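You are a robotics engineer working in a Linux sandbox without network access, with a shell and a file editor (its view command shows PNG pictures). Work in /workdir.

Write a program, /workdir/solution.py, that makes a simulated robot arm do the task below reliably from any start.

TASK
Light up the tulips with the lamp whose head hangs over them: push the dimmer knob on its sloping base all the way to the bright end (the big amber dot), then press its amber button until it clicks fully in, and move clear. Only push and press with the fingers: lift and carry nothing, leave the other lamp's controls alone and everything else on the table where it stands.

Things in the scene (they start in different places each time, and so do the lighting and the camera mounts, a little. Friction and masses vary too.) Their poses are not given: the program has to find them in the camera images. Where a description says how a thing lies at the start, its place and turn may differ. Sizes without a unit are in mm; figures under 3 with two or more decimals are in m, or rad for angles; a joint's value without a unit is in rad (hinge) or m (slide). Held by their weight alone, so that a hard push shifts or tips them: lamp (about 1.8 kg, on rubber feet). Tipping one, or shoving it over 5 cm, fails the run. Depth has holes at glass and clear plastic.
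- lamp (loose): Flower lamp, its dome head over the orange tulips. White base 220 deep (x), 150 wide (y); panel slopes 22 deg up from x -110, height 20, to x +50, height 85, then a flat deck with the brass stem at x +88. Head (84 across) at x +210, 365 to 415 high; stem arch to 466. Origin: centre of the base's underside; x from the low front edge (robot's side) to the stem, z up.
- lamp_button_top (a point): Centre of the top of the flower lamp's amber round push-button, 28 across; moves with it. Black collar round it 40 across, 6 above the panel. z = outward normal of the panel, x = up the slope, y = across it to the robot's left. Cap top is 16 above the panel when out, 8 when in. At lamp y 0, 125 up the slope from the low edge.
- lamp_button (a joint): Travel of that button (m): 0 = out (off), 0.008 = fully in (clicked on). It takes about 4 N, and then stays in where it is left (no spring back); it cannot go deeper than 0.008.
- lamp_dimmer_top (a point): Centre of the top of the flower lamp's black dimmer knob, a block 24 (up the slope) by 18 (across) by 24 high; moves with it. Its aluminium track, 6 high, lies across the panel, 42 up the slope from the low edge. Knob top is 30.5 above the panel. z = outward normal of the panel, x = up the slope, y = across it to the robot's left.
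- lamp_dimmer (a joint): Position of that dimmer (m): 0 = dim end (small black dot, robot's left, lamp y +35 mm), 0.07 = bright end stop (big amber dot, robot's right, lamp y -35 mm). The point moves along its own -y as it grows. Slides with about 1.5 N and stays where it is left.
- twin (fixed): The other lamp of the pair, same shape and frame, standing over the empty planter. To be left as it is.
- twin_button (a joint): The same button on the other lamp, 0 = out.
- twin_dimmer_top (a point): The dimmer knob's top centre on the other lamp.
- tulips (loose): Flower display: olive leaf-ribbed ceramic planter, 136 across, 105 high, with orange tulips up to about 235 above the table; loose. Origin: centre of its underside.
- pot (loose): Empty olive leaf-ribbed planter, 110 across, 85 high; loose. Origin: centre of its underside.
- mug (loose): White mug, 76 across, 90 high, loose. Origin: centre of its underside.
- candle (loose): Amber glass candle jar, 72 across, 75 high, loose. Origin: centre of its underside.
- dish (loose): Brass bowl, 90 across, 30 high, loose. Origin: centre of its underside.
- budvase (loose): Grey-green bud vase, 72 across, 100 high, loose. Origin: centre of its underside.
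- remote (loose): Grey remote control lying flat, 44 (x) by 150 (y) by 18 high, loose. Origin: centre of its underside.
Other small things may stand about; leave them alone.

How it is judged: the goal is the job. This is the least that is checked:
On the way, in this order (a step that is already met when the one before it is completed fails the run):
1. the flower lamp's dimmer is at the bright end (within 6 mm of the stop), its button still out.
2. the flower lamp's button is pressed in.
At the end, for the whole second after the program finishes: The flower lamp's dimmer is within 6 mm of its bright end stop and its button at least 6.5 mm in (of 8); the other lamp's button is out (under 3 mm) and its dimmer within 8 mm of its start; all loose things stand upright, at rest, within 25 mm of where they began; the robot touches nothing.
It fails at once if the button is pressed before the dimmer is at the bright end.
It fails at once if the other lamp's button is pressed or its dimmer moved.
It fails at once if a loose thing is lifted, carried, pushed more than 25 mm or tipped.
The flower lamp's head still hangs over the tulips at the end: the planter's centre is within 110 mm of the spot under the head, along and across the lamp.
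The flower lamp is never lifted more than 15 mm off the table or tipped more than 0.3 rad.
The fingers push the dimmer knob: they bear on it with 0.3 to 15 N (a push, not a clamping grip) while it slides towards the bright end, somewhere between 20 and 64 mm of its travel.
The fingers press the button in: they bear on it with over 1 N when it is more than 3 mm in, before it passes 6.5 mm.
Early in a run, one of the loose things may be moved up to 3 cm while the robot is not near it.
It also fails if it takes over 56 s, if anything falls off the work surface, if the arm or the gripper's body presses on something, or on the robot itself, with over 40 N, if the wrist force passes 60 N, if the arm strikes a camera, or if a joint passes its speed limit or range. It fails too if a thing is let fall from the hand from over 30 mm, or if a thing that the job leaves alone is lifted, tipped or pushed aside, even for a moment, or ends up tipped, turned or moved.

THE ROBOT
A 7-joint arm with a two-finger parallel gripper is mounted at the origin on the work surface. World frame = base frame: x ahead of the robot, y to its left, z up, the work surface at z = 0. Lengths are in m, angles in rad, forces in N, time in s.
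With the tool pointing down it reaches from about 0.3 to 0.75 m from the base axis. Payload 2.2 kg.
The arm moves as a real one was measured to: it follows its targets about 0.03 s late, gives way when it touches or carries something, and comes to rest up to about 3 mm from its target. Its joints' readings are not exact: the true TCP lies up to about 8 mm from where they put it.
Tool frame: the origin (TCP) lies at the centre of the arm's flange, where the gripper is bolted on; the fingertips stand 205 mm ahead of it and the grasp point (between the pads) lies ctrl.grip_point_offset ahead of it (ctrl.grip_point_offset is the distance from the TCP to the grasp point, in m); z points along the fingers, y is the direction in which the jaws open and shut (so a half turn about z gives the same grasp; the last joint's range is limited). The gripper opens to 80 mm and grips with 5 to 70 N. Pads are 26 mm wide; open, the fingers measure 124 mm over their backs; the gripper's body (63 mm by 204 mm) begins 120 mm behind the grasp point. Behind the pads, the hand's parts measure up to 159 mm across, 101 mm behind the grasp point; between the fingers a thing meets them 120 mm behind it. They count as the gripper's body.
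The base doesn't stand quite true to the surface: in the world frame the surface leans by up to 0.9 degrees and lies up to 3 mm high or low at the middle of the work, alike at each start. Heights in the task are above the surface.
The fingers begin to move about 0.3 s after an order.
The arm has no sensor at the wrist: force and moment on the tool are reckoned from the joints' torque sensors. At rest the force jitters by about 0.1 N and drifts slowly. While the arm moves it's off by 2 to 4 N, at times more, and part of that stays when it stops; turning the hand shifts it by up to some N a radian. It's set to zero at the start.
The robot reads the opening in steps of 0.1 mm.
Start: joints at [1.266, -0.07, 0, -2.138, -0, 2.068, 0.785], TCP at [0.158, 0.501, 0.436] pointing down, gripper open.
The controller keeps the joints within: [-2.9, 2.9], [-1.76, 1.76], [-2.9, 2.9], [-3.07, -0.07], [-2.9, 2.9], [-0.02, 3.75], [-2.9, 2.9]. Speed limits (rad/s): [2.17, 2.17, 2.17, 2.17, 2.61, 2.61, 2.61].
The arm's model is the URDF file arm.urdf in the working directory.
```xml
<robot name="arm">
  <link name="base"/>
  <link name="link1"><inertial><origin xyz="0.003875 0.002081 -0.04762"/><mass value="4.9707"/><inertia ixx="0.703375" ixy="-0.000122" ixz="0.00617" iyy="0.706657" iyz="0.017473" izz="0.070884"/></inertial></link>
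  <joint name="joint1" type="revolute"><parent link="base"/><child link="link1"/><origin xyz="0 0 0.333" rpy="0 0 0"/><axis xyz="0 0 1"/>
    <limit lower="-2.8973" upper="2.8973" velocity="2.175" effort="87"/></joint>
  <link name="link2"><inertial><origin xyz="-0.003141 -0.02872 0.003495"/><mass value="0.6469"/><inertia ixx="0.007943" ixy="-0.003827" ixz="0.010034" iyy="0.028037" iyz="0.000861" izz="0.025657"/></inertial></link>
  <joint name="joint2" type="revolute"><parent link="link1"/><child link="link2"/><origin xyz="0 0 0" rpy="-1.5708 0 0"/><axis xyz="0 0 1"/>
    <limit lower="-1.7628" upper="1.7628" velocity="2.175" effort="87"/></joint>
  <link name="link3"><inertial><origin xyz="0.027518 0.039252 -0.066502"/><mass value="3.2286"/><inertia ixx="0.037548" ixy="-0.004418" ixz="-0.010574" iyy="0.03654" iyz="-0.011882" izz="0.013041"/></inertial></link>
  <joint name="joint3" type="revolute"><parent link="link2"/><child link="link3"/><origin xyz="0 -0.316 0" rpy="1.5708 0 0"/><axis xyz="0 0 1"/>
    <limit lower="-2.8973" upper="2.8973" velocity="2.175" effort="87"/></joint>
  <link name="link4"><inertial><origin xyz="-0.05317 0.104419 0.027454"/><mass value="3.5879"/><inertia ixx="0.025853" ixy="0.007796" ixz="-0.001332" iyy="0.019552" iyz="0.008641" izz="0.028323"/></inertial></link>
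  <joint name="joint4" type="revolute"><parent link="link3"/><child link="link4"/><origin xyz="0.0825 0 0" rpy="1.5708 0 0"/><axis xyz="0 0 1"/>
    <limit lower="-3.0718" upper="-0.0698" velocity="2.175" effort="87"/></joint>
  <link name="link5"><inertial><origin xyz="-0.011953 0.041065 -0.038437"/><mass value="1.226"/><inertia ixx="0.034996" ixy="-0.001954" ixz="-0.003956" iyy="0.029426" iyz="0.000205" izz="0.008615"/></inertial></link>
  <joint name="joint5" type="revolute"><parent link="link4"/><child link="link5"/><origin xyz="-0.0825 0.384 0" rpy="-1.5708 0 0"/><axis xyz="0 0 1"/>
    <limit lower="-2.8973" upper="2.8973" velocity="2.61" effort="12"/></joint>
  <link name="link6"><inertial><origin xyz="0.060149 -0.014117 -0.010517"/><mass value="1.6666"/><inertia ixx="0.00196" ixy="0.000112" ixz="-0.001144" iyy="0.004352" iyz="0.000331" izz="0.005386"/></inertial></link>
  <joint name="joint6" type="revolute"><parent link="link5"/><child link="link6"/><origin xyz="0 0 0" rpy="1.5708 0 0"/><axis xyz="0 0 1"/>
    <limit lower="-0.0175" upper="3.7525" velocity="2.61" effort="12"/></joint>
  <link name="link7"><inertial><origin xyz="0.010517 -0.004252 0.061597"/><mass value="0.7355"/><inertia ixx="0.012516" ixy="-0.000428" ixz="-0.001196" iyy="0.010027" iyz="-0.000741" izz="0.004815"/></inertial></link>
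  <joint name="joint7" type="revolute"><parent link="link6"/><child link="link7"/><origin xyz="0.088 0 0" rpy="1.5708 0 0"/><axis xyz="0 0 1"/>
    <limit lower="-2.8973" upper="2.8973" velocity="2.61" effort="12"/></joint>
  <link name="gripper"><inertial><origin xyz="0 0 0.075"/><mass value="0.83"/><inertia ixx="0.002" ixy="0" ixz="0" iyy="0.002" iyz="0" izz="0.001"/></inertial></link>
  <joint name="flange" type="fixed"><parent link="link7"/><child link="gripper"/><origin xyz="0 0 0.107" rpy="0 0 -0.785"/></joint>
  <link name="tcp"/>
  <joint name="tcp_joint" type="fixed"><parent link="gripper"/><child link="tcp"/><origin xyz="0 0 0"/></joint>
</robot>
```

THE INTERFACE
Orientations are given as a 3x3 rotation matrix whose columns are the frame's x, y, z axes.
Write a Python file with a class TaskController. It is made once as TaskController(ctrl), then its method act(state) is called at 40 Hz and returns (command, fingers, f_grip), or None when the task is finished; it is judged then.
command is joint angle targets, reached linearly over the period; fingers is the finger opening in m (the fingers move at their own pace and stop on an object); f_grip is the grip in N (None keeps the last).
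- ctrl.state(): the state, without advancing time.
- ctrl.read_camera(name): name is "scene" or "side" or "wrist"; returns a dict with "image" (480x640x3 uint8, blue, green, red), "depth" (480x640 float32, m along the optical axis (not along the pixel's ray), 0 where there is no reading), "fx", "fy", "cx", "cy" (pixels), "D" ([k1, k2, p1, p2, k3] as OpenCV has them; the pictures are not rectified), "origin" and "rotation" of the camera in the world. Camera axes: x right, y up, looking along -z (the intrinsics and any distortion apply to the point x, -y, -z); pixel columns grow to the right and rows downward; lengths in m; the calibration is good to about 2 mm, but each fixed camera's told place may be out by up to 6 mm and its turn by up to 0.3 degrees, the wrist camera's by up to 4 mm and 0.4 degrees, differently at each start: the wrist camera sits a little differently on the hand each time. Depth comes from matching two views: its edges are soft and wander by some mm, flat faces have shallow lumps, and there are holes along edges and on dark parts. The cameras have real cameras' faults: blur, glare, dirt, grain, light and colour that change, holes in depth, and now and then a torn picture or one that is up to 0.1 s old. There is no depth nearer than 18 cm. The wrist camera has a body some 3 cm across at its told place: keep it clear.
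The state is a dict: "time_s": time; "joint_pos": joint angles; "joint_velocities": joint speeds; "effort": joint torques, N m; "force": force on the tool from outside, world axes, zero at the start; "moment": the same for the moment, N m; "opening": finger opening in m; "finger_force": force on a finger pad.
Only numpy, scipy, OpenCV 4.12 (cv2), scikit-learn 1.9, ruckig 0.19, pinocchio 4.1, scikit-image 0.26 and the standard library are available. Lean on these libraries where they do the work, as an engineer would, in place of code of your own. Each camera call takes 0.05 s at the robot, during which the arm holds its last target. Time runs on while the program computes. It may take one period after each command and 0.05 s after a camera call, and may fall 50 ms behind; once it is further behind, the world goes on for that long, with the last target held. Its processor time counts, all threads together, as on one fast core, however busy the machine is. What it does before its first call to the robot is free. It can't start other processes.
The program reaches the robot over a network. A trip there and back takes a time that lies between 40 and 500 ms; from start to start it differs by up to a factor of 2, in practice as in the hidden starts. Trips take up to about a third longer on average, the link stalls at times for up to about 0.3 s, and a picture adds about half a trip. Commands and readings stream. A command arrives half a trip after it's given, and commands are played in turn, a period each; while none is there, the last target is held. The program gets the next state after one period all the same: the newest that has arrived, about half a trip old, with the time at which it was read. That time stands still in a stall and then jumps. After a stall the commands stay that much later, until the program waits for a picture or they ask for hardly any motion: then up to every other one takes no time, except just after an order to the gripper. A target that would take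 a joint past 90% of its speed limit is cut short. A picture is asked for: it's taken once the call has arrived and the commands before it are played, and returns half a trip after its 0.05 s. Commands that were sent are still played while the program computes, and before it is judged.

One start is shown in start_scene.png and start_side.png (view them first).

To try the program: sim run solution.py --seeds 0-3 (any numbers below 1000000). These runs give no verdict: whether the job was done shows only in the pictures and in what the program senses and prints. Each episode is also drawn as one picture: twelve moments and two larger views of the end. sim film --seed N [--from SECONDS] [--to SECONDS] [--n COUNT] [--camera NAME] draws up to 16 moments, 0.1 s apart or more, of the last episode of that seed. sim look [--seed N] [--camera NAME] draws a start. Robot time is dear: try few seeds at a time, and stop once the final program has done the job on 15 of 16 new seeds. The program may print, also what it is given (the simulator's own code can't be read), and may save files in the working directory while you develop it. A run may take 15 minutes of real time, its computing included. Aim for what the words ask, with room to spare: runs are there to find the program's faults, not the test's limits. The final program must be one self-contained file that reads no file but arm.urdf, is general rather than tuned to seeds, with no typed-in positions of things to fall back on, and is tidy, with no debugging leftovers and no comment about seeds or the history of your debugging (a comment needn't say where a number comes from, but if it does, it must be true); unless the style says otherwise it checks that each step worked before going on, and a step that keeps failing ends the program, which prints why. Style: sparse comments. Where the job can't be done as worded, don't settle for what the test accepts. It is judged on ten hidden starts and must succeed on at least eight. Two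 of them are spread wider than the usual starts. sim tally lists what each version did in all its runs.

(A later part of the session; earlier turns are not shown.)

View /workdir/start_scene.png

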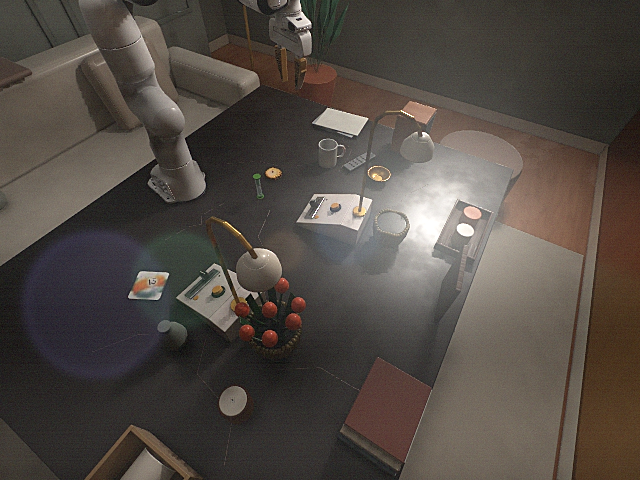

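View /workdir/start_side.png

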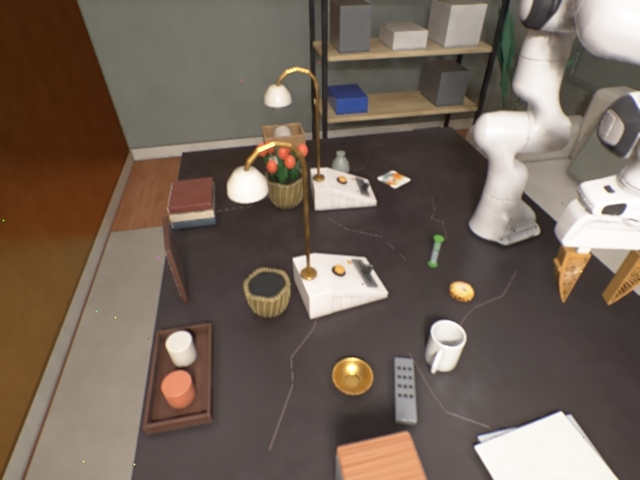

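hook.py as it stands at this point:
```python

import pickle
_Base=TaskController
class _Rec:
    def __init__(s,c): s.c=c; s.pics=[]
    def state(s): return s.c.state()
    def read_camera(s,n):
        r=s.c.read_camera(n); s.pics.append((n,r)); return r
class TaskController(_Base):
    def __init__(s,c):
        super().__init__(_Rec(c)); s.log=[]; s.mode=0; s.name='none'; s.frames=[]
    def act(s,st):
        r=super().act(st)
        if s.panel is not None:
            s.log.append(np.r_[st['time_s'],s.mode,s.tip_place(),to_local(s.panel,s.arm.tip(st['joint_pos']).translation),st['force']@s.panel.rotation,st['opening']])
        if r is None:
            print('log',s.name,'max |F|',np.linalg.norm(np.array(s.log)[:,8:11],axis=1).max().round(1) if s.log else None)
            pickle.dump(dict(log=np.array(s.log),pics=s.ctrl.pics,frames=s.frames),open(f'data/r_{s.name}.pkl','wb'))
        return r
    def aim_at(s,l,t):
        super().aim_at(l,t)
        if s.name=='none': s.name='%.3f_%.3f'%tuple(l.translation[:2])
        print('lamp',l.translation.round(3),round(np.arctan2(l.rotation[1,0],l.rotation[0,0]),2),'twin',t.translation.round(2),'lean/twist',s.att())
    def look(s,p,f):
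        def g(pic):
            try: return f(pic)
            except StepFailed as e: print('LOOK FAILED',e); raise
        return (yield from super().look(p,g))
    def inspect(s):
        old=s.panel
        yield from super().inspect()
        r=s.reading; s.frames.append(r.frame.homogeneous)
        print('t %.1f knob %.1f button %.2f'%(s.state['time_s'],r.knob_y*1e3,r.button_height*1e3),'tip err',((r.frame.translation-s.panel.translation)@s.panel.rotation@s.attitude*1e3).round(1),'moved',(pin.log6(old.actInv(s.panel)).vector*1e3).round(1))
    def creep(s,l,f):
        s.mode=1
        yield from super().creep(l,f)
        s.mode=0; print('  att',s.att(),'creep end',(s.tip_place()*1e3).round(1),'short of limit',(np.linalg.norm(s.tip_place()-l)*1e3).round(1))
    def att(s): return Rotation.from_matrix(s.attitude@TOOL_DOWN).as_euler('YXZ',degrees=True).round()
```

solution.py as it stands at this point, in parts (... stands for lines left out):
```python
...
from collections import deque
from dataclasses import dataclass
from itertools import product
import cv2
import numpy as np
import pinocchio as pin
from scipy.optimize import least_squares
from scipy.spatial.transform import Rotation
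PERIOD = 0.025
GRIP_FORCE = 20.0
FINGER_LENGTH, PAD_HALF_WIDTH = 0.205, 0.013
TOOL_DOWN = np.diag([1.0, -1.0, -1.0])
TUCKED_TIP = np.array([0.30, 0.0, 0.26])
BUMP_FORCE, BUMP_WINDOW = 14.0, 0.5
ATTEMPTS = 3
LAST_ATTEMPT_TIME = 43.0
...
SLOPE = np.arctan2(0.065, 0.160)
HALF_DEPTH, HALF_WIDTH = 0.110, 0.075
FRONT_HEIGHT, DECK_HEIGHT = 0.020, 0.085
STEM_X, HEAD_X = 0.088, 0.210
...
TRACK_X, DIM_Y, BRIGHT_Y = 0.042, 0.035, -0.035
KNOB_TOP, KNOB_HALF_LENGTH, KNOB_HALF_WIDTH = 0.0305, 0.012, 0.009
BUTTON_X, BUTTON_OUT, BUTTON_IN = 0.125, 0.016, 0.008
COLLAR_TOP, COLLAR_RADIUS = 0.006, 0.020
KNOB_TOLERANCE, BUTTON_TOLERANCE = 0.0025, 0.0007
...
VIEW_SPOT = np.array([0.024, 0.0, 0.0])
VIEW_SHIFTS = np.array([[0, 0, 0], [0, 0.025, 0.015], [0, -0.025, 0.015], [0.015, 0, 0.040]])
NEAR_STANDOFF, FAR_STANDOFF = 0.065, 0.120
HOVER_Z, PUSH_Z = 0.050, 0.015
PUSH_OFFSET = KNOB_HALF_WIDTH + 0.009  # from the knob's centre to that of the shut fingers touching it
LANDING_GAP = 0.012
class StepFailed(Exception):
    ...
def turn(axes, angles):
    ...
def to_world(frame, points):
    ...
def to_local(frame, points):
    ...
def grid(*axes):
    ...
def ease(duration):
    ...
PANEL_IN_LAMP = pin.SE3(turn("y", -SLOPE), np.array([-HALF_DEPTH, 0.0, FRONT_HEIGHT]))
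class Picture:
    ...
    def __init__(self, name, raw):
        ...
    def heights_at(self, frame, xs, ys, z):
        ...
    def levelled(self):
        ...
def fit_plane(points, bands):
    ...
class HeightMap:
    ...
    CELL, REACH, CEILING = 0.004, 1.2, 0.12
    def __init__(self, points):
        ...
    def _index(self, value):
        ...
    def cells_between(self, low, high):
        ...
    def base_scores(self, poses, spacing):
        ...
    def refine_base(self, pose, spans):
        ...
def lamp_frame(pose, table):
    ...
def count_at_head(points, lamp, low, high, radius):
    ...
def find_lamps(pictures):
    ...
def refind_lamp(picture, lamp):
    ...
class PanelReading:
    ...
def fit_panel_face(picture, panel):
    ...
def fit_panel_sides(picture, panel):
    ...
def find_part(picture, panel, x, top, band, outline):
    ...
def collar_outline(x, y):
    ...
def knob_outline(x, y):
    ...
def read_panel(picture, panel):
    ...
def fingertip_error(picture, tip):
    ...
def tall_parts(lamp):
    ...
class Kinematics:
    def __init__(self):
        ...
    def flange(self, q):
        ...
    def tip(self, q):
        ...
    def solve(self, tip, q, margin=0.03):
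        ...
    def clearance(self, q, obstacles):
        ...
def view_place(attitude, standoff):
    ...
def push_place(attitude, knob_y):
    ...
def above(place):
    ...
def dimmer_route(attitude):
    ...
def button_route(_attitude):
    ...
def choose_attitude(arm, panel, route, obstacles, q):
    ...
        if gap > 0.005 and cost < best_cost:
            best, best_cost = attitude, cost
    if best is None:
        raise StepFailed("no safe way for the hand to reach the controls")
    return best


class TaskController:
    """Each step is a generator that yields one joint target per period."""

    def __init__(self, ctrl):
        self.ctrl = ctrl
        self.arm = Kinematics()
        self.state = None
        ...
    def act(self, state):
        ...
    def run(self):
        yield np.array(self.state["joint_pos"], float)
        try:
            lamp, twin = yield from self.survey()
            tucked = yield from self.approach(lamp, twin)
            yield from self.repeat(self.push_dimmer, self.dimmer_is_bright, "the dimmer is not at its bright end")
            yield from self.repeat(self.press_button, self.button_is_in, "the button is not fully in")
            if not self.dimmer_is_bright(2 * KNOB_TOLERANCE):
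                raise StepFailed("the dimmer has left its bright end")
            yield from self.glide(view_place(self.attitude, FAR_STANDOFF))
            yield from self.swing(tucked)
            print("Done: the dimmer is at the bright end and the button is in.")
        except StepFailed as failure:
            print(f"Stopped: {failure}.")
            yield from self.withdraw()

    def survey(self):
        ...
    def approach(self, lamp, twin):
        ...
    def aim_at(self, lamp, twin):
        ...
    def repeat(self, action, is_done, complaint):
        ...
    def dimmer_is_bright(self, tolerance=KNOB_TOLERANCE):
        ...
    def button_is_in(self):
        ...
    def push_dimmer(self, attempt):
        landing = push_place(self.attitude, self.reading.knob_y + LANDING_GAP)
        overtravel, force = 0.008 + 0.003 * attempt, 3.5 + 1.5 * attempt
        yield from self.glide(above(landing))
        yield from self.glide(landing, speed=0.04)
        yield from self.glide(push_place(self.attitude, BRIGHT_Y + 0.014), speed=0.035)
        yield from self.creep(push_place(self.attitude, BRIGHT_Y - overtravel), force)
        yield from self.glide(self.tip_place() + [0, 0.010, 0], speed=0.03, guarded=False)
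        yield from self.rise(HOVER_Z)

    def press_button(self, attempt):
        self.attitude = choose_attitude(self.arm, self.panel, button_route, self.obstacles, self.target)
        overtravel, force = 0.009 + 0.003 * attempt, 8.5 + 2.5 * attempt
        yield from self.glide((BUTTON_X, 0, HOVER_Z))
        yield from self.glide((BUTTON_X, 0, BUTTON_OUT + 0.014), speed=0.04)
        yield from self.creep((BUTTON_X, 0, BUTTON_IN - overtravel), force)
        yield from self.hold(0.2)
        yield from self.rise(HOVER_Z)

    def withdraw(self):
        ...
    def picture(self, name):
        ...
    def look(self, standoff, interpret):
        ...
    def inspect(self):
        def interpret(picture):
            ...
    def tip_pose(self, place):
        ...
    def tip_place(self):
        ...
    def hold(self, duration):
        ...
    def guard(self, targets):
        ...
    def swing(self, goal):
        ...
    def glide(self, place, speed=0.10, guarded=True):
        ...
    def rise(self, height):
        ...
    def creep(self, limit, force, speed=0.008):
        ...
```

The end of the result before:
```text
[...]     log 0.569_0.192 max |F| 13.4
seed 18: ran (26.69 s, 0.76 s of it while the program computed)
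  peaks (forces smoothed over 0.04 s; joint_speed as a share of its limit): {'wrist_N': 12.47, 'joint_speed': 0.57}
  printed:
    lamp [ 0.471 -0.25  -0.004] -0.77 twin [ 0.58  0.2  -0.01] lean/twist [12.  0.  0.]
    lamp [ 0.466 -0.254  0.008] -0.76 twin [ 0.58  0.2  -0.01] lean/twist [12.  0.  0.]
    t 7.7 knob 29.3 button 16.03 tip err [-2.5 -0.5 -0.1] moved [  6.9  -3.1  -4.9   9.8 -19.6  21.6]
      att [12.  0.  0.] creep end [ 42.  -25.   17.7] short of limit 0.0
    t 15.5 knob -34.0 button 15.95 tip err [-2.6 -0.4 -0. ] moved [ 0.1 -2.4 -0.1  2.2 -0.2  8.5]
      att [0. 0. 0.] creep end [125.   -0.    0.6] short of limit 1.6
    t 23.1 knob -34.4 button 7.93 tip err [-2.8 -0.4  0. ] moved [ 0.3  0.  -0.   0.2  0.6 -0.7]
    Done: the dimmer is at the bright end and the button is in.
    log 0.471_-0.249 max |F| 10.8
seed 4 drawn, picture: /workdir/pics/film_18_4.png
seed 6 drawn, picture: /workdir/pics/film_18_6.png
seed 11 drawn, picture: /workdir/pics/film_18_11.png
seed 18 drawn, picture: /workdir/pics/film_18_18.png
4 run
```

```bash
cd /workdir; cat > plot2.py <<'E'
import pickle,glob,os,sys,cv2,numpy as np
F=sorted(glob.glob('data/r_*'),key=os.path.getmtime)[-int(sys.argv[1]):]
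o=[]
for f in F:
    L=pickle.load(open(f,'rb'))['log'];row=[]
    ends=np.flatnonzero(np.diff(L[:,1])<0)
    for e,k,ref in((ends[0],1,-.017),(ends[-1],2,.008)):
        S=L[e-200:e+30];im=np.full((270,920,3),255,np.uint8);t=np.arange(230)*4
        for x in t[S[:,1]>0]: cv2.line(im,(int(x),0),(int(x),380),(235,235,235),4)
        for v in range(-10,16,5): cv2.line(im,(0,165-v*10),(1800,165-v*10),(200,200,200)); cv2.putText(im,str(v),(0,165-v*10),0,.4,(0,0,0))
        for y,c in((S[:,8+k]-S[:20,8+k].mean(),(0,160,0)),((S[:,2+k]-ref)*1e3,(0,0,0)),((S[:,5+k]-ref)*1e3,(0,0,255))):
            cv2.polylines(im,[np.c_[t,165-10*y].astype(np.int32)],False,c,2)
        cv2.putText(im,f,(50,20),0,.5,(0,0,0));row.append(im)
    o.append(np.hstack(row))
cv2.imwrite('m.png',np.vstack(o))
E
python plot2.py 7
```

View /workdir/m.png

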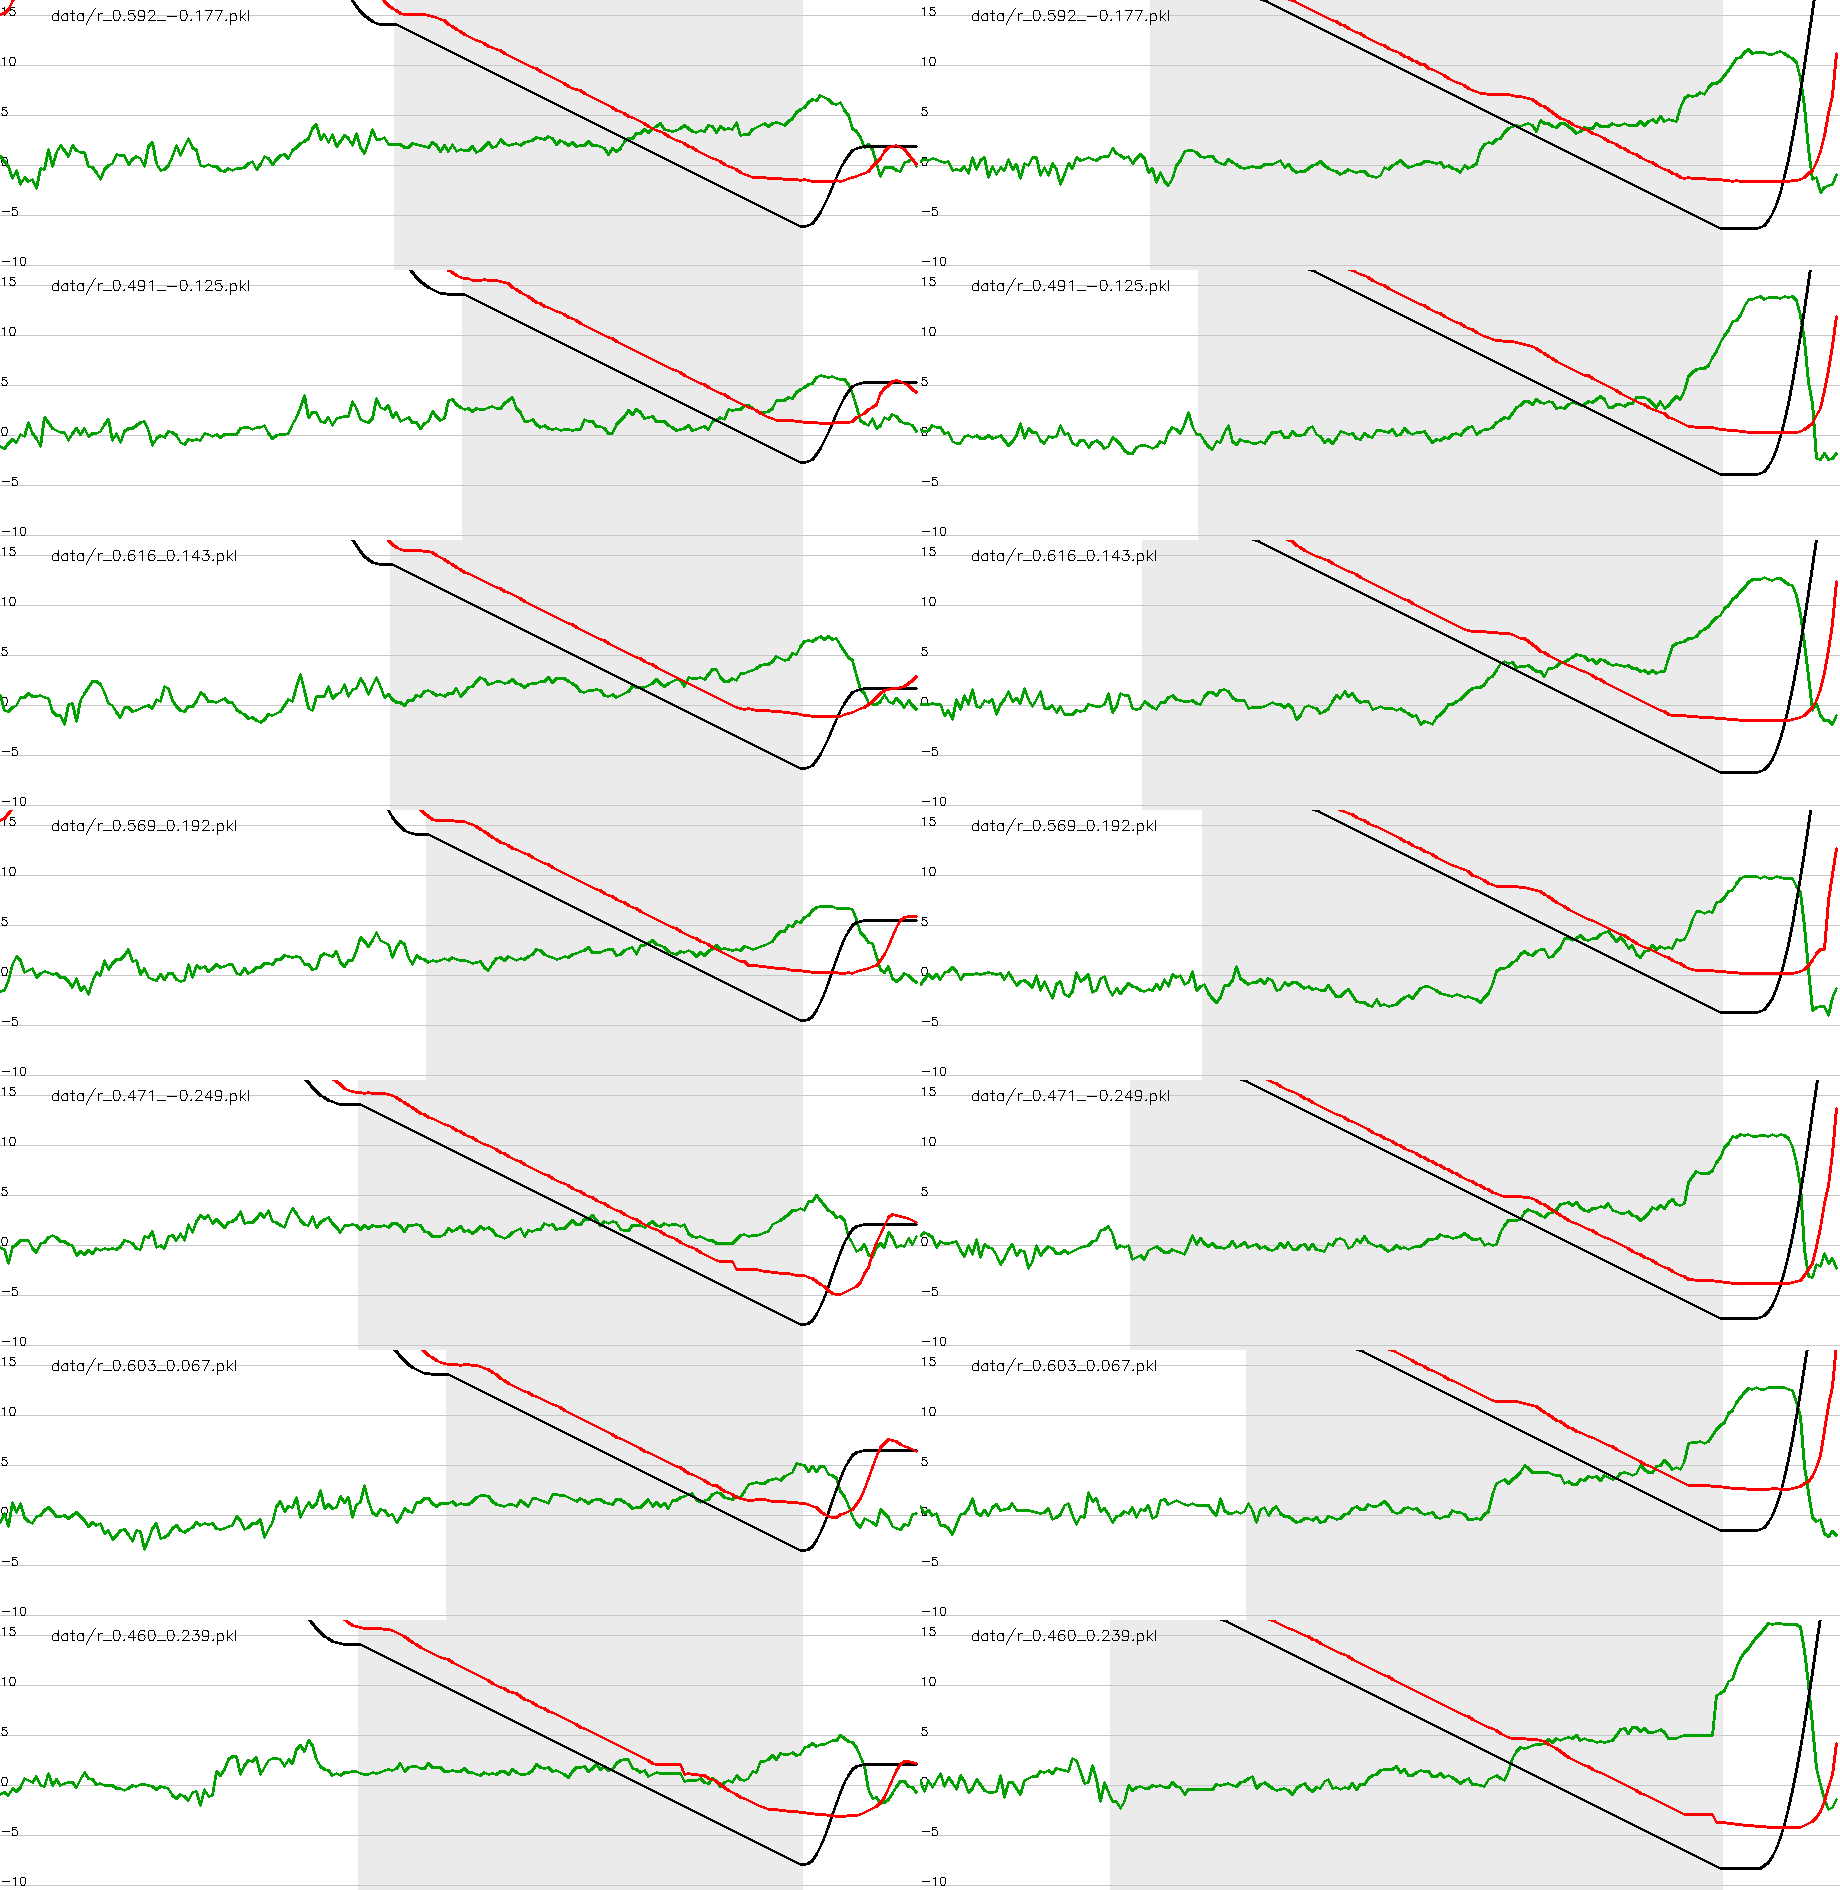

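```bash
cd /workdir; python - <<'E'
s=open('solution.py').read()
def R(a,b):
    global s
    assert s.count(a)==1,a
    s=s.replace(a,b)
R("class TaskController:",'''class HaltDetector:
    """Tells when the fingertips stop advancing, discounting the pauses that a stalled link causes."""

    WINDOW, SETTLING = 0.18, 0.15

    def __init__(self, speed):
        self.least_speed = 0.35 * speed
        self.times, self.positions = [], []

    def update(self, time, position):
        if self.times and time - self.times[-1] > 3.5 * PERIOD:
            self.times, self.positions = [], []
        if not self.times or time > self.times[-1]:
            self.times.append(time)
            self.positions.append(position)
        if time - self.times[0] < self.WINDOW + self.SETTLING:
            return False
        advance = position - np.interp(time - self.WINDOW, self.times, self.positions)
        return advance < self.least_speed * self.WINDOW


class TaskController:''')
R("        yield from self.creep(push_place(self.attitude, BRIGHT_Y - overtravel), force)\n",
"        # A knob met at rest halts the fingers briefly too, so further attempts go by force alone.\n        yield from self.creep(push_place(self.attitude, BRIGHT_Y - overtravel), force, 0.006, until_halt=attempt == 0)\n")
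R("BUTTON_IN - overtravel), force)","BUTTON_IN - overtravel), force, 0.008)")
R("0.009 + 0.003 * attempt","0.010 + 0.003 * attempt")
s=s[:s.index("    def creep")]+'''    def creep(self, limit, force, speed, until_halt=False):
        """Advance slowly towards a limit until the resistance has grown by a force or, if asked, the tips halt."""
        start = self.tip_place()
        distance = np.linalg.norm(limit - start)
        direction = (limit - start) / distance
        heading = self.panel.rotation @ direction
        # The force reading shifts with the direction of travel, so it is zeroed under way.
        run_in, zeroed = round(0.4 / PERIOD), round(0.8 / PERIOD)
        resistance = []
        halt = HaltDetector(speed)
        for travel in np.arange(0.0, distance, speed * PERIOD):
            resistance.append(-heading @ self.state["force"])
            if len(resistance) > zeroed:
                if np.mean(resistance[-3:]) > np.mean(resistance[run_in:zeroed]) + force:
                    return
                position = heading @ self.arm.tip(self.state["joint_pos"]).translation
                if until_halt and halt.update(self.state["time_s"], position):
                    return
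            yield self.arm.solve(self.tip_pose(start + travel * direction), self.target)
'''
R('''            print("Done: the dimmer is at the bright end and the button is in.")
''','''            print(f"Done: dimmer at {1000 * (DIM_Y - self.reading.knob_y):.1f} of 70 mm, "
                  f"button {1000 * (BUTTON_OUT - self.reading.button_height):.1f} of 8 mm in.")
''')
open('solution.py','w').write(s)
h=open('hook.py').read().replace("def creep(s,l,f):","def creep(s,l,*a,**k):").replace("creep(l,f)","creep(l,*a,**k)")
open('hook.py','w').write(h)
E
cat solution.py hook.py > dev.py; sim run dev.py --seeds 4,18,20,21; python plot2.py 4
```

View /workdir/m.png

```bash
cd /workdir; sed -n '1,42p;335,620p' solution.py; awk 'length>120' solution.py
```

```text
seed 4: ran (25.57 s, 0.79 s of it while the program computed)
  peaks (forces smoothed over 0.04 s; joint_speed as a share of its limit): {'wrist_N': 12.24, 'joint_speed': 0.5}
  printed:
    lamp [ 0.603  0.066 -0.004] -0.02 twin [ 0.53 -0.12 -0.  ] lean/twist [12.  0.  0.]
    lamp [0.606 0.07  0.   ] -0.03 twin [ 0.53 -0.12 -0.  ] lean/twist [8. 0. 0.]
    t 7.3 knob 27.8 button 15.94 tip err [ 0.5 -1.7 -0. ] moved [  5.6  -0.6  -3.9 -12.8 -14.   -4.5]
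      att [8. 0. 0.] creep end [ 42.  -18.1  16.8] short of limit 6.9
    t 14.9 knob -34.1 button 15.99 tip err [ 0.2 -1.9 -0. ] moved [ 0.4 -0.5 -0.1 -0.1 -0.1 -0.5]
      att [0. 0. 0.] creep end [125.   -0.    6.6] short of limit 8.6
    t 21.8 knob -34.4 button 7.94 tip err [ 0.4 -1.8  0. ] moved [-0.1  0.5  0.  -0.6  0.  -1.2]
    Done: dimmer at 69.4 of 70 mm, button 8.1 of 8 mm in.
    log 0.603_0.067 max |F| 13.4
seed 18: ran (27.22 s, 0.78 s of it while the program computed)
  peaks (forces smoothed over 0.04 s; joint_speed as a share of its limit): {'wrist_N': 12.52, 'joint_speed': 0.57}
  printed:
    lamp [ 0.471 -0.25  -0.004] -0.77 twin [ 0.58  0.2  -0.01] lean/twist [12.  0.  0.]
    lamp [ 0.466 -0.254  0.008] -0.76 twin [ 0.58  0.2  -0.01] lean/twist [12.  0.  0.]
    t 7.7 knob 29.3 button 16.03 tip err [-2.5 -0.5 -0.1] moved [  6.9  -3.1  -4.9   9.8 -19.6  21.6]
      att [12.  0.  0.] creep end [ 42.  -22.6  17.7] short of limit 2.4
    t 16.1 knob -34.1 button 16.00 tip err [-2.6 -0.6 -0. ] moved [ 0.1 -0.3 -0.1 -0.6  0.   1. ]
      att [0. 0. 0.] creep end [125.   -0.    0.6] short of limit 2.6
    t 23.6 knob -34.4 button 7.96 tip err [-2.7 -0.5  0. ] moved [ 0.   0.2 -0.  -0.2 -0.2 -1.4]
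    Done: dimmer at 69.4 of 70 mm, button 8.0 of 8 mm in.
    log 0.471_-0.249 max |F| 11.2
seed 20: ran (27.1 s, 0.75 s of it while the program computed)
  peaks (forces smoothed over 0.04 s; joint_speed as a share of its limit): {'wrist_N': 11.86, 'joint_speed': 0.58}
  printed:
    lamp [ 0.476 -0.31   0.001] -0.38 twin [ 0.63  0.14 -0.  ] lean/twist [12.  0.  0.]
    lamp [ 0.474 -0.306  0.008] -0.38 twin [ 0.63  0.14 -0.  ] lean/twist [12.  0.  0.]
    t 8.0 knob 9.3 button 15.94 tip err [-0.4 -0.3 -0. ] moved [  3.2  -1.6  -3.4  -3.6 -14.1   8.4]
      att [12.  0.  0.] creep end [ 42.  -23.4  17.7] short of limit 1.6
    t 15.8 knob -34.2 button 16.02 tip err [-0.9 -0.7 -0. ] moved [ 0.7 -0.4 -0.2  0.3 -0.6 -0.3]
      att [4. 0. 0.] creep end [125.    0.    1.6] short of limit 3.6
    t 23.3 knob -34.3 button 7.98 tip err [-0.4 -0.9 -0. ] moved [-0.3 -0.1  0.2 -0.4  0.4 -1. ]
    Done: dimmer at 69.3 of 70 mm, button 8.0 of 8 mm in.
    log 0.476_-0.310 max |F| 12.2
seed 21: ran (27.08 s, 0.73 s of it while the program computed)
  peaks (forces smoothed over 0.04 s; joint_speed as a share of its limit): {'wrist_N': 12.37, 'joint_speed': 0.47}
  printed:
    lamp [ 0.611  0.147 -0.002] -0.19 twin [ 0.58 -0.24  0.  ] lean/twist [0. 0. 0.]
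    lamp [0.617 0.147 0.005] -0.22 twin [ 0.58 -0.24  0.  ] lean/twist [0. 0. 0.]
    t 7.4 knob 12.9 button 16.02 tip err [ 0.9 -0.5  0. ] moved [  3.9  -3.   -4.   -4.9 -18.7  21. ]
      att [0. 0. 0.] creep end [ 42.  -21.3  15. ] short of limit 3.7
    t 15.2 knob -34.7 button 16.07 tip err [ 0.8 -0.8  0. ] moved [ 0.2 -0.2 -0.1 -0.2 -0.8 -2.4]
      att [0. 0. 0.] creep end [125.   -0.    1.6] short of limit 3.6
    t 22.9 knob -34.8 button 7.98 tip err [ 0.8 -0.6  0. ] moved [-0.1  0.1  0.   0.4 -0.   0.9]
    Done: dimmer at 69.8 of 70 mm, button 8.0 of 8 mm in.
    log 0.611_0.147 max |F| 12.7
seed 4 drawn, picture: /workdir/pics/film_22_4.png
seed 18 drawn, picture: /workdir/pics/film_22_18.png
seed 20 drawn, picture: /workdir/pics/film_22_20.png
seed 21 drawn, picture: /workdir/pics/film_22_21.png
4 run
```

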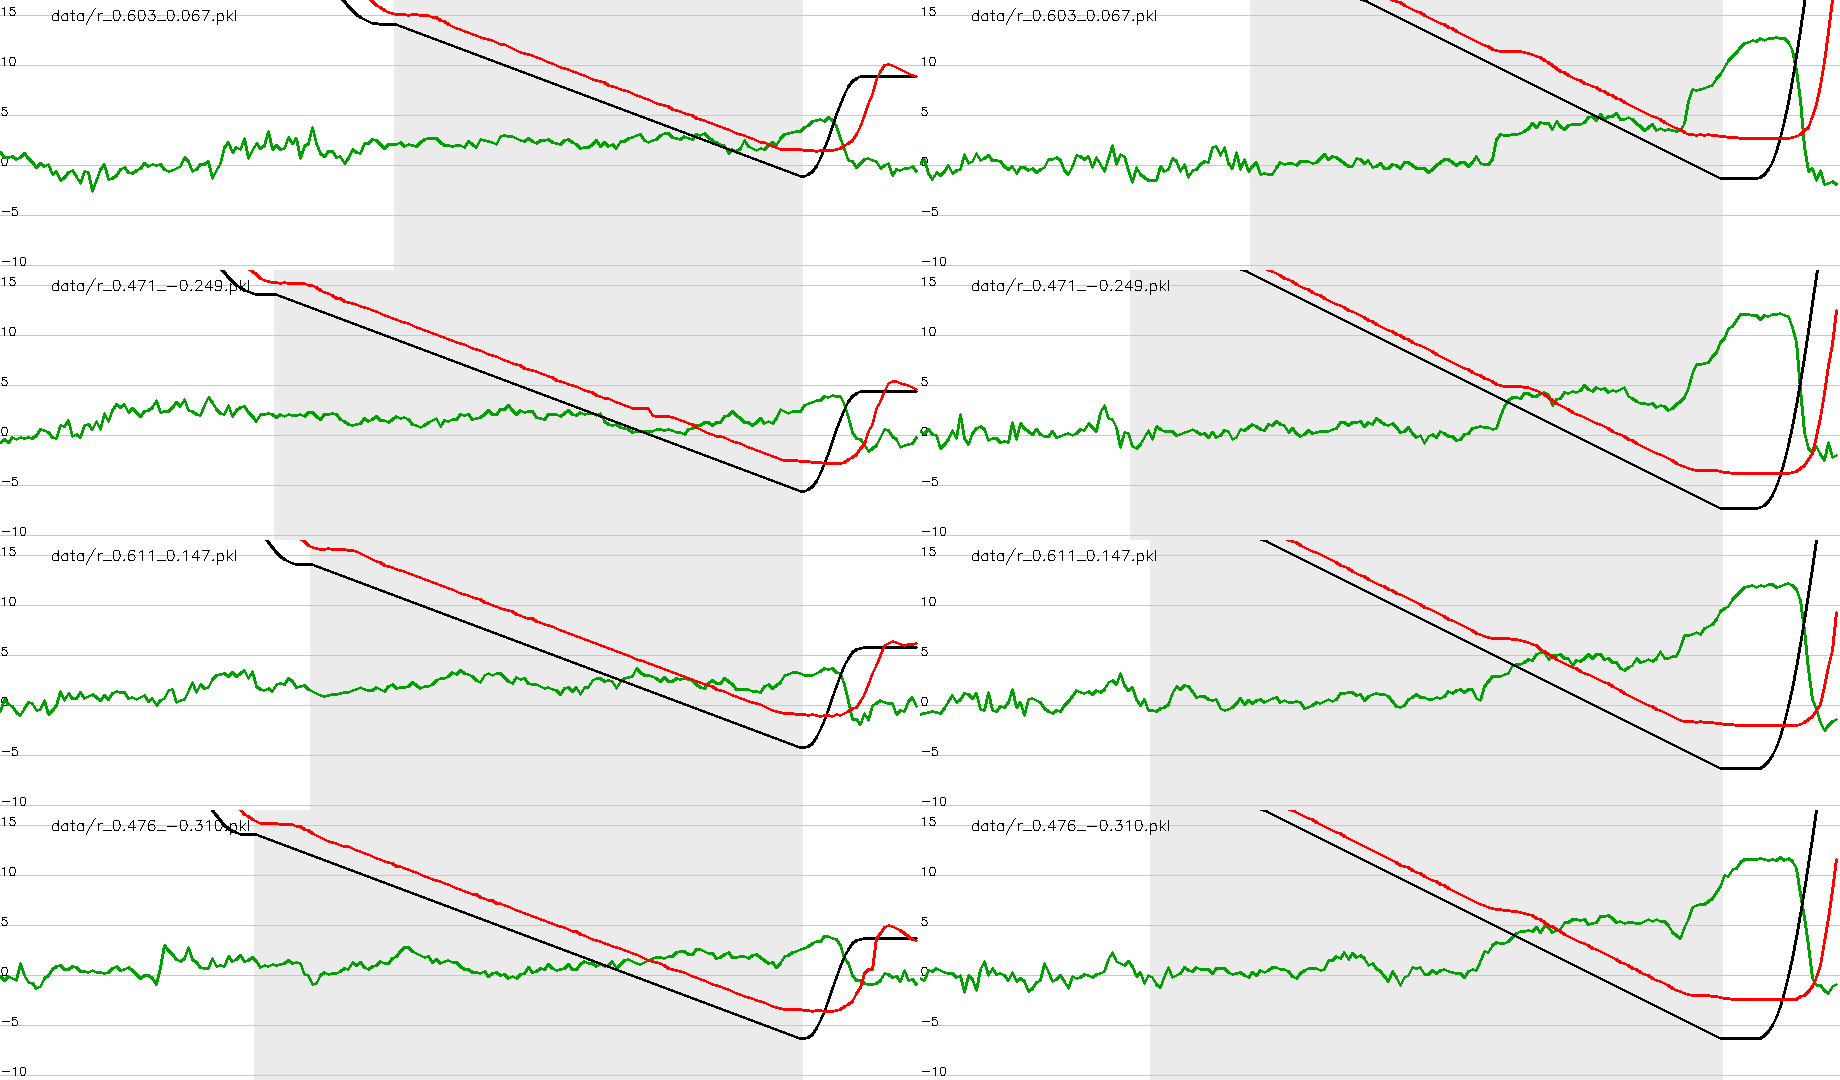

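```text
"""Slide the tulip lamp's dimmer to the bright end, press its button in, and move clear."""
from collections import deque
from dataclasses import dataclass
from itertools import product

import cv2
import numpy as np
import pinocchio as pin
from scipy.optimize import least_squares
from scipy.spatial.transform import Rotation

PERIOD = 0.025
GRIP_FORCE = 20.0
FINGER_LENGTH, PAD_HALF_WIDTH = 0.205, 0.013
TOOL_DOWN = np.diag([1.0, -1.0, -1.0])
TUCKED_TIP = np.array([0.30, 0.0, 0.26])
BUMP_FORCE, BUMP_WINDOW = 14.0, 0.5
ATTEMPTS = 3
LAST_ATTEMPT_TIME = 43.0

# Lamp frame: x from the low front edge to the stem, z up.
SLOPE = np.arctan2(0.065, 0.160)
HALF_DEPTH, HALF_WIDTH = 0.110, 0.075
FRONT_HEIGHT, DECK_HEIGHT = 0.020, 0.085
STEM_X, HEAD_X = 0.088, 0.210

# Panel frame: x up the slope from the low edge, y to the left, z out of the panel.
TRACK_X, DIM_Y, BRIGHT_Y = 0.042, 0.035, -0.035
KNOB_TOP, KNOB_HALF_LENGTH, KNOB_HALF_WIDTH = 0.0305, 0.012, 0.009
BUTTON_X, BUTTON_OUT, BUTTON_IN = 0.125, 0.016, 0.008
COLLAR_TOP, COLLAR_RADIUS = 0.006, 0.020
KNOB_TOLERANCE, BUTTON_TOLERANCE = 0.0025, 0.0007

# Fingertip places in the panel frame. Views stand off from a spot along the fingers.
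VIEW_SPOT = np.array([0.024, 0.0, 0.0])
VIEW_SHIFTS = np.array([[0, 0, 0], [0, 0.025, 0.015], [0, -0.025, 0.015], [0.015, 0, 0.040]])
NEAR_STANDOFF, FAR_STANDOFF = 0.065, 0.120
HOVER_Z, PUSH_Z = 0.050, 0.015
PUSH_OFFSET = KNOB_HALF_WIDTH + 0.009  # from the knob's centre to that of the shut fingers touching it
LANDING_GAP = 0.012


        raise StepFailed(f"cannot reach {tip.translation.round(3)}")

    def clearance(self, q, obstacles):
        """Least gap between the obstacle spheres and the hand, its camera or the forearm."""
        centres, radii = obstacles[:, :3], obstacles[:, 3]
        flange = self.flange(q)
        local = to_local(flange, centres)
        hand = (-0.032, -0.102, 0.0), (0.032, 0.102, 0.085)
        camera = (0.0, -0.05, -0.01), (0.09, 0.05, 0.04)
        gaps = [np.linalg.norm(local - np.clip(local, *box), axis=1) for box in (hand, camera)]
        chain = [flange.translation] + [self.data.oMi[joint].translation for joint in (7, 6, 4)]
        for start, end, radius in zip(chain, chain[1:], (0.06, 0.08, 0.10)):
            axis = end - start
            share = np.clip((centres - start) @ axis / (axis @ axis), 0, 1)
            gaps.append(np.linalg.norm(centres - start - share[:, None] * axis, axis=1) - radius)
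        return (np.min(gaps, 0) - radii).min()


def view_place(attitude, standoff):
    return VIEW_SPOT - standoff * attitude[:, 2]


def push_place(attitude, knob_y):
    """Where the fingertips touch the knob's dim side, with their corners clear of the track."""
    _, corner_y, corner_z = PAD_HALF_WIDTH * np.abs(attitude[:, 0])
    return np.array([TRACK_X, knob_y + PUSH_OFFSET + corner_y, PUSH_Z + corner_z])


def above(place):
    return np.r_[place[:2], HOVER_Z]


def dimmer_route(attitude):
    first, last = push_place(attitude, DIM_Y + LANDING_GAP), push_place(attitude, BRIGHT_Y - LANDING_GAP)
    views = [view_place(attitude, FAR_STANDOFF), view_place(attitude, NEAR_STANDOFF)]
    return views + [above(first), first, last, above(last)]


def button_route(_attitude):
    return [(BUTTON_X, 0, HOVER_Z), (BUTTON_X, 0, 0)]


def choose_attitude(arm, panel, route, obstacles, q):
    """The hand's turn in the panel frame, as square to it as the joints and obstacles allow along a route."""
    deviations = np.radians(list(product([0, 4, 8, 12, 17, 22, 27], [0, 12, -12], [0, 15, -15, 30, -30, 45, -45])))
    awkwardness = np.abs(deviations) @ [1.0, 1.5, 1.0]
    best, best_cost = None, np.inf
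    for index in np.argsort(awkwardness):
        if awkwardness[index] >= best_cost:
            break
        attitude = turn("YXZ", deviations[index]) @ TOOL_DOWN
        postures = [q]
        try:
            for place in route(attitude):
                goal = arm.solve(panel * pin.SE3(attitude, np.array(place, float)), postures[-1], margin=0.07)
                postures.extend(np.linspace(postures[-1], goal, 2 + int(np.abs(goal - postures[-1]).max() / 0.15))[1:])
        except StepFailed:
            continue
        postures = np.array(postures[1:])
        gap = min(arm.clearance(posture, obstacles) for posture in postures)
        folded_elbow = max(0.0, -2.88 - postures[:, 3].min())
        straight_wrist = max(0.0, postures[:, 5].max() - 2.85)
        cost = awkwardness[index] + 20 * max(0.0, 0.04 - gap) + 4 * folded_elbow + straight_wrist
        if gap > 0.005 and cost < best_cost:
            best, best_cost = attitude, cost
    if best is None:
        raise StepFailed("no safe way for the hand to reach the controls")
    return best


class HaltDetector:
    """Tells when the fingertips stop advancing, discounting the pauses that a stalled link causes."""

    WINDOW, SETTLING = 0.18, 0.15

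    def __init__(self, speed):
        self.least_speed = 0.35 * speed
        self.times, self.positions = [], []

    def update(self, time, position):
        if self.times and time - self.times[-1] > 3.5 * PERIOD:
            self.times, self.positions = [], []
        if not self.times or time > self.times[-1]:
            self.times.append(time)
            self.positions.append(position)
        if time - self.times[0] < self.WINDOW + self.SETTLING:
            return False
        advance = position - np.interp(time - self.WINDOW, self.times, self.positions)
        return advance < self.least_speed * self.WINDOW


class TaskController:
    """Each step is a generator that yields one joint target per period."""

    def __init__(self, ctrl):
        self.ctrl = ctrl
        self.arm = Kinematics()
        self.state = None
        self.target = None
        self.obstacles = None
        self.view_attitude = None
        self.attitude = None
        self.panel = None
        self.reading = None
        self.steps = self.run()

    def act(self, state):
        self.state = state
        target = next(self.steps, None)
        if target is None:
            return None
        self.target = target
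        return target, 0.0, GRIP_FORCE

    def run(self):
        yield np.array(self.state["joint_pos"], float)
        try:
            lamp, twin = yield from self.survey()
            tucked = yield from self.approach(lamp, twin)
            yield from self.repeat(self.push_dimmer, self.dimmer_is_bright, "the dimmer is not at its bright end")
            yield from self.repeat(self.press_button, self.button_is_in, "the button is not fully in")
            if not self.dimmer_is_bright(2 * KNOB_TOLERANCE):
                raise StepFailed("the dimmer has left its bright end")
            yield from self.glide(view_place(self.attitude, FAR_STANDOFF))
            yield from self.swing(tucked)
            print(f"Done: dimmer at {1000 * (DIM_Y - self.reading.knob_y):.1f} of 70 mm, "
                  f"button {1000 * (BUTTON_OUT - self.reading.button_height):.1f} of 8 mm in.")
        except StepFailed as failure:
            print(f"Stopped: {failure}.")
            yield from self.withdraw()

    def survey(self):
        for _ in range(ATTEMPTS):
            try:
                return find_lamps([self.picture("scene"), self.picture("side")])
            except StepFailed as error:
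                failure = error
            yield from self.hold(0.5)
        raise failure

    def approach(self, lamp, twin):
        """Swing round with the hand drawn in, clear of the stems; returns that posture facing the lamp."""
        start = self.target
        tucked = self.arm.solve(pin.SE3(TOOL_DOWN, TUCKED_TIP), np.r_[0.0, start[1:]])
        yield from self.swing(np.r_[start[0], tucked[1:]])
        x, y, _ = (lamp * PANEL_IN_LAMP).translation
        tucked[0] = np.arctan2(y, x)
        yield from self.swing(tucked)

        self.aim_at(lamp, twin)
        yield from self.swing(self.arm.solve(self.tip_pose(view_place(self.attitude, FAR_STANDOFF)), self.target))
        found = yield from self.look(FAR_STANDOFF, lambda picture: refind_lamp(picture, lamp))
        self.aim_at(found, twin)
        yield from self.inspect()
        return tucked

    def aim_at(self, lamp, twin):
        panel = lamp * PANEL_IN_LAMP
        self.obstacles = np.vstack([tall_parts(lamp), tall_parts(twin)])
        self.view_attitude = choose_attitude(self.arm, panel, dimmer_route, self.obstacles, self.target)
        self.panel, self.attitude = panel, self.view_attitude

    def repeat(self, action, is_done, complaint):
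        for attempt in range(ATTEMPTS):
            if self.state["time_s"] > LAST_ATTEMPT_TIME:
                raise StepFailed(f"{complaint} and time is short")
            yield from action(attempt)
            yield from self.inspect()
            if is_done():
                return
        raise StepFailed(f"{complaint} after {ATTEMPTS} attempts")

    def dimmer_is_bright(self, tolerance=KNOB_TOLERANCE):
        return self.reading.knob_y < BRIGHT_Y + tolerance

    def button_is_in(self):
        return self.reading.button_height < BUTTON_IN + BUTTON_TOLERANCE

    def push_dimmer(self, attempt):
        landing = push_place(self.attitude, self.reading.knob_y + LANDING_GAP)
        overtravel, force = 0.008 + 0.003 * attempt, 3.5 + 1.5 * attempt
        yield from self.glide(above(landing))
        yield from self.glide(landing, speed=0.04)
        yield from self.glide(push_place(self.attitude, BRIGHT_Y + 0.014), speed=0.035)
        # A knob met at rest halts the fingers briefly too, so further attempts go by force alone.
        yield from self.creep(push_place(self.attitude, BRIGHT_Y - overtravel), force, 0.006, until_halt=attempt == 0)
        yield from self.glide(self.tip_place() + [0, 0.010, 0], speed=0.03, guarded=False)
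        yield from self.rise(HOVER_Z)

    def press_button(self, attempt):
        self.attitude = choose_attitude(self.arm, self.panel, button_route, self.obstacles, self.target)
        overtravel, force = 0.010 + 0.003 * attempt, 8.5 + 2.5 * attempt
        yield from self.glide((BUTTON_X, 0, HOVER_Z))
        yield from self.glide((BUTTON_X, 0, BUTTON_OUT + 0.014), speed=0.04)
        yield from self.creep((BUTTON_X, 0, BUTTON_IN - overtravel), force, 0.008)
        yield from self.hold(0.2)
        yield from self.rise(HOVER_Z)

    def withdraw(self):
        if self.panel is None:
            return
        try:
            yield from self.rise(FAR_STANDOFF)
        except StepFailed as failure:
            print(f"Could not move clear: {failure}.")

    def picture(self, name):
        return Picture(name, self.ctrl.read_camera(name))

    def look(self, standoff, interpret):
        """Interpret a wrist picture taken at rest, from other viewpoints if need be."""
        self.attitude = self.view_attitude
        for shift in VIEW_SHIFTS:
            yield from self.glide(view_place(self.attitude, standoff) + shift)
            yield from self.hold(0.3)
            try:
                return interpret(self.picture("wrist"))
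            except StepFailed as error:
                failure = error
        raise failure

    def inspect(self):
        def interpret(picture):
            tip = self.arm.tip(self.ctrl.state()["joint_pos"])
            return read_panel(picture, self.panel), fingertip_error(picture, tip)

        self.reading, error = yield from self.look(NEAR_STANDOFF, interpret)
        self.panel = pin.SE3(self.reading.frame.rotation, self.reading.frame.translation - error)

    def tip_pose(self, place):
        return self.panel * pin.SE3(self.attitude, np.array(place, float))

    def tip_place(self):
        return to_local(self.panel, self.arm.tip(self.target).translation)

    def hold(self, duration):
        for _ in range(round(duration / PERIOD)):
            yield self.target

    def guard(self, targets):
        """Pass targets on unless the resistance jumps; the force reading's offset wanders too far to use it raw."""
        forces = deque(maxlen=round(BUMP_WINDOW / PERIOD))
        for target in targets:
            step = self.arm.tip(target).translation - self.arm.tip(self.target).translation
            forces.append(np.array(self.state["force"]))
            if (forces[0] - forces[-1]) @ step > BUMP_FORCE * np.linalg.norm(step):
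                raise StepFailed("the hand ran into something")
            yield target

    def swing(self, goal):
        start = self.target
        shares = ease(0.7 + np.abs(goal - start).max() / 0.9)
        yield from self.guard(start + share * (goal - start) for share in shares)

    def glide(self, place, speed=0.10, guarded=True):
        """Move the fingertips in a straight line to a place in the panel frame."""
        start, goal = self.arm.tip(self.target), self.tip_pose(place)
        distance = np.linalg.norm(goal.translation - start.translation)
        joint_travel = np.abs(self.arm.solve(goal, self.target) - self.target).max()
        if joint_travel < 1e-3:
            return
        shares = ease(max(0.4, distance / speed, joint_travel / 0.5))
        targets = (self.arm.solve(pin.SE3.Interpolate(start, goal, share), self.target) for share in shares)
        yield from self.guard(targets) if guarded else targets

    def rise(self, height):
        x, y, z = self.tip_place()
        yield from self.glide((x, y, max(z, height)), speed=0.06, guarded=False)

    def creep(self, limit, force, speed, until_halt=False):
        """Advance slowly towards a limit until the resistance has grown by a force or, if asked, the tips halt."""
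        start = self.tip_place()
        distance = np.linalg.norm(limit - start)
        direction = (limit - start) / distance
        heading = self.panel.rotation @ direction
        # The force reading shifts with the direction of travel, so it is zeroed under way.
        run_in, zeroed = round(0.4 / PERIOD), round(0.8 / PERIOD)
        resistance = []
        halt = HaltDetector(speed)
        for travel in np.arange(0.0, distance, speed * PERIOD):
            resistance.append(-heading @ self.state["force"])
            if len(resistance) > zeroed:
                if np.mean(resistance[-3:]) > np.mean(resistance[run_in:zeroed]) + force:
                    return
                position = heading @ self.arm.tip(self.state["joint_pos"]).translation
                if until_halt and halt.update(self.state["time_s"], position):
```

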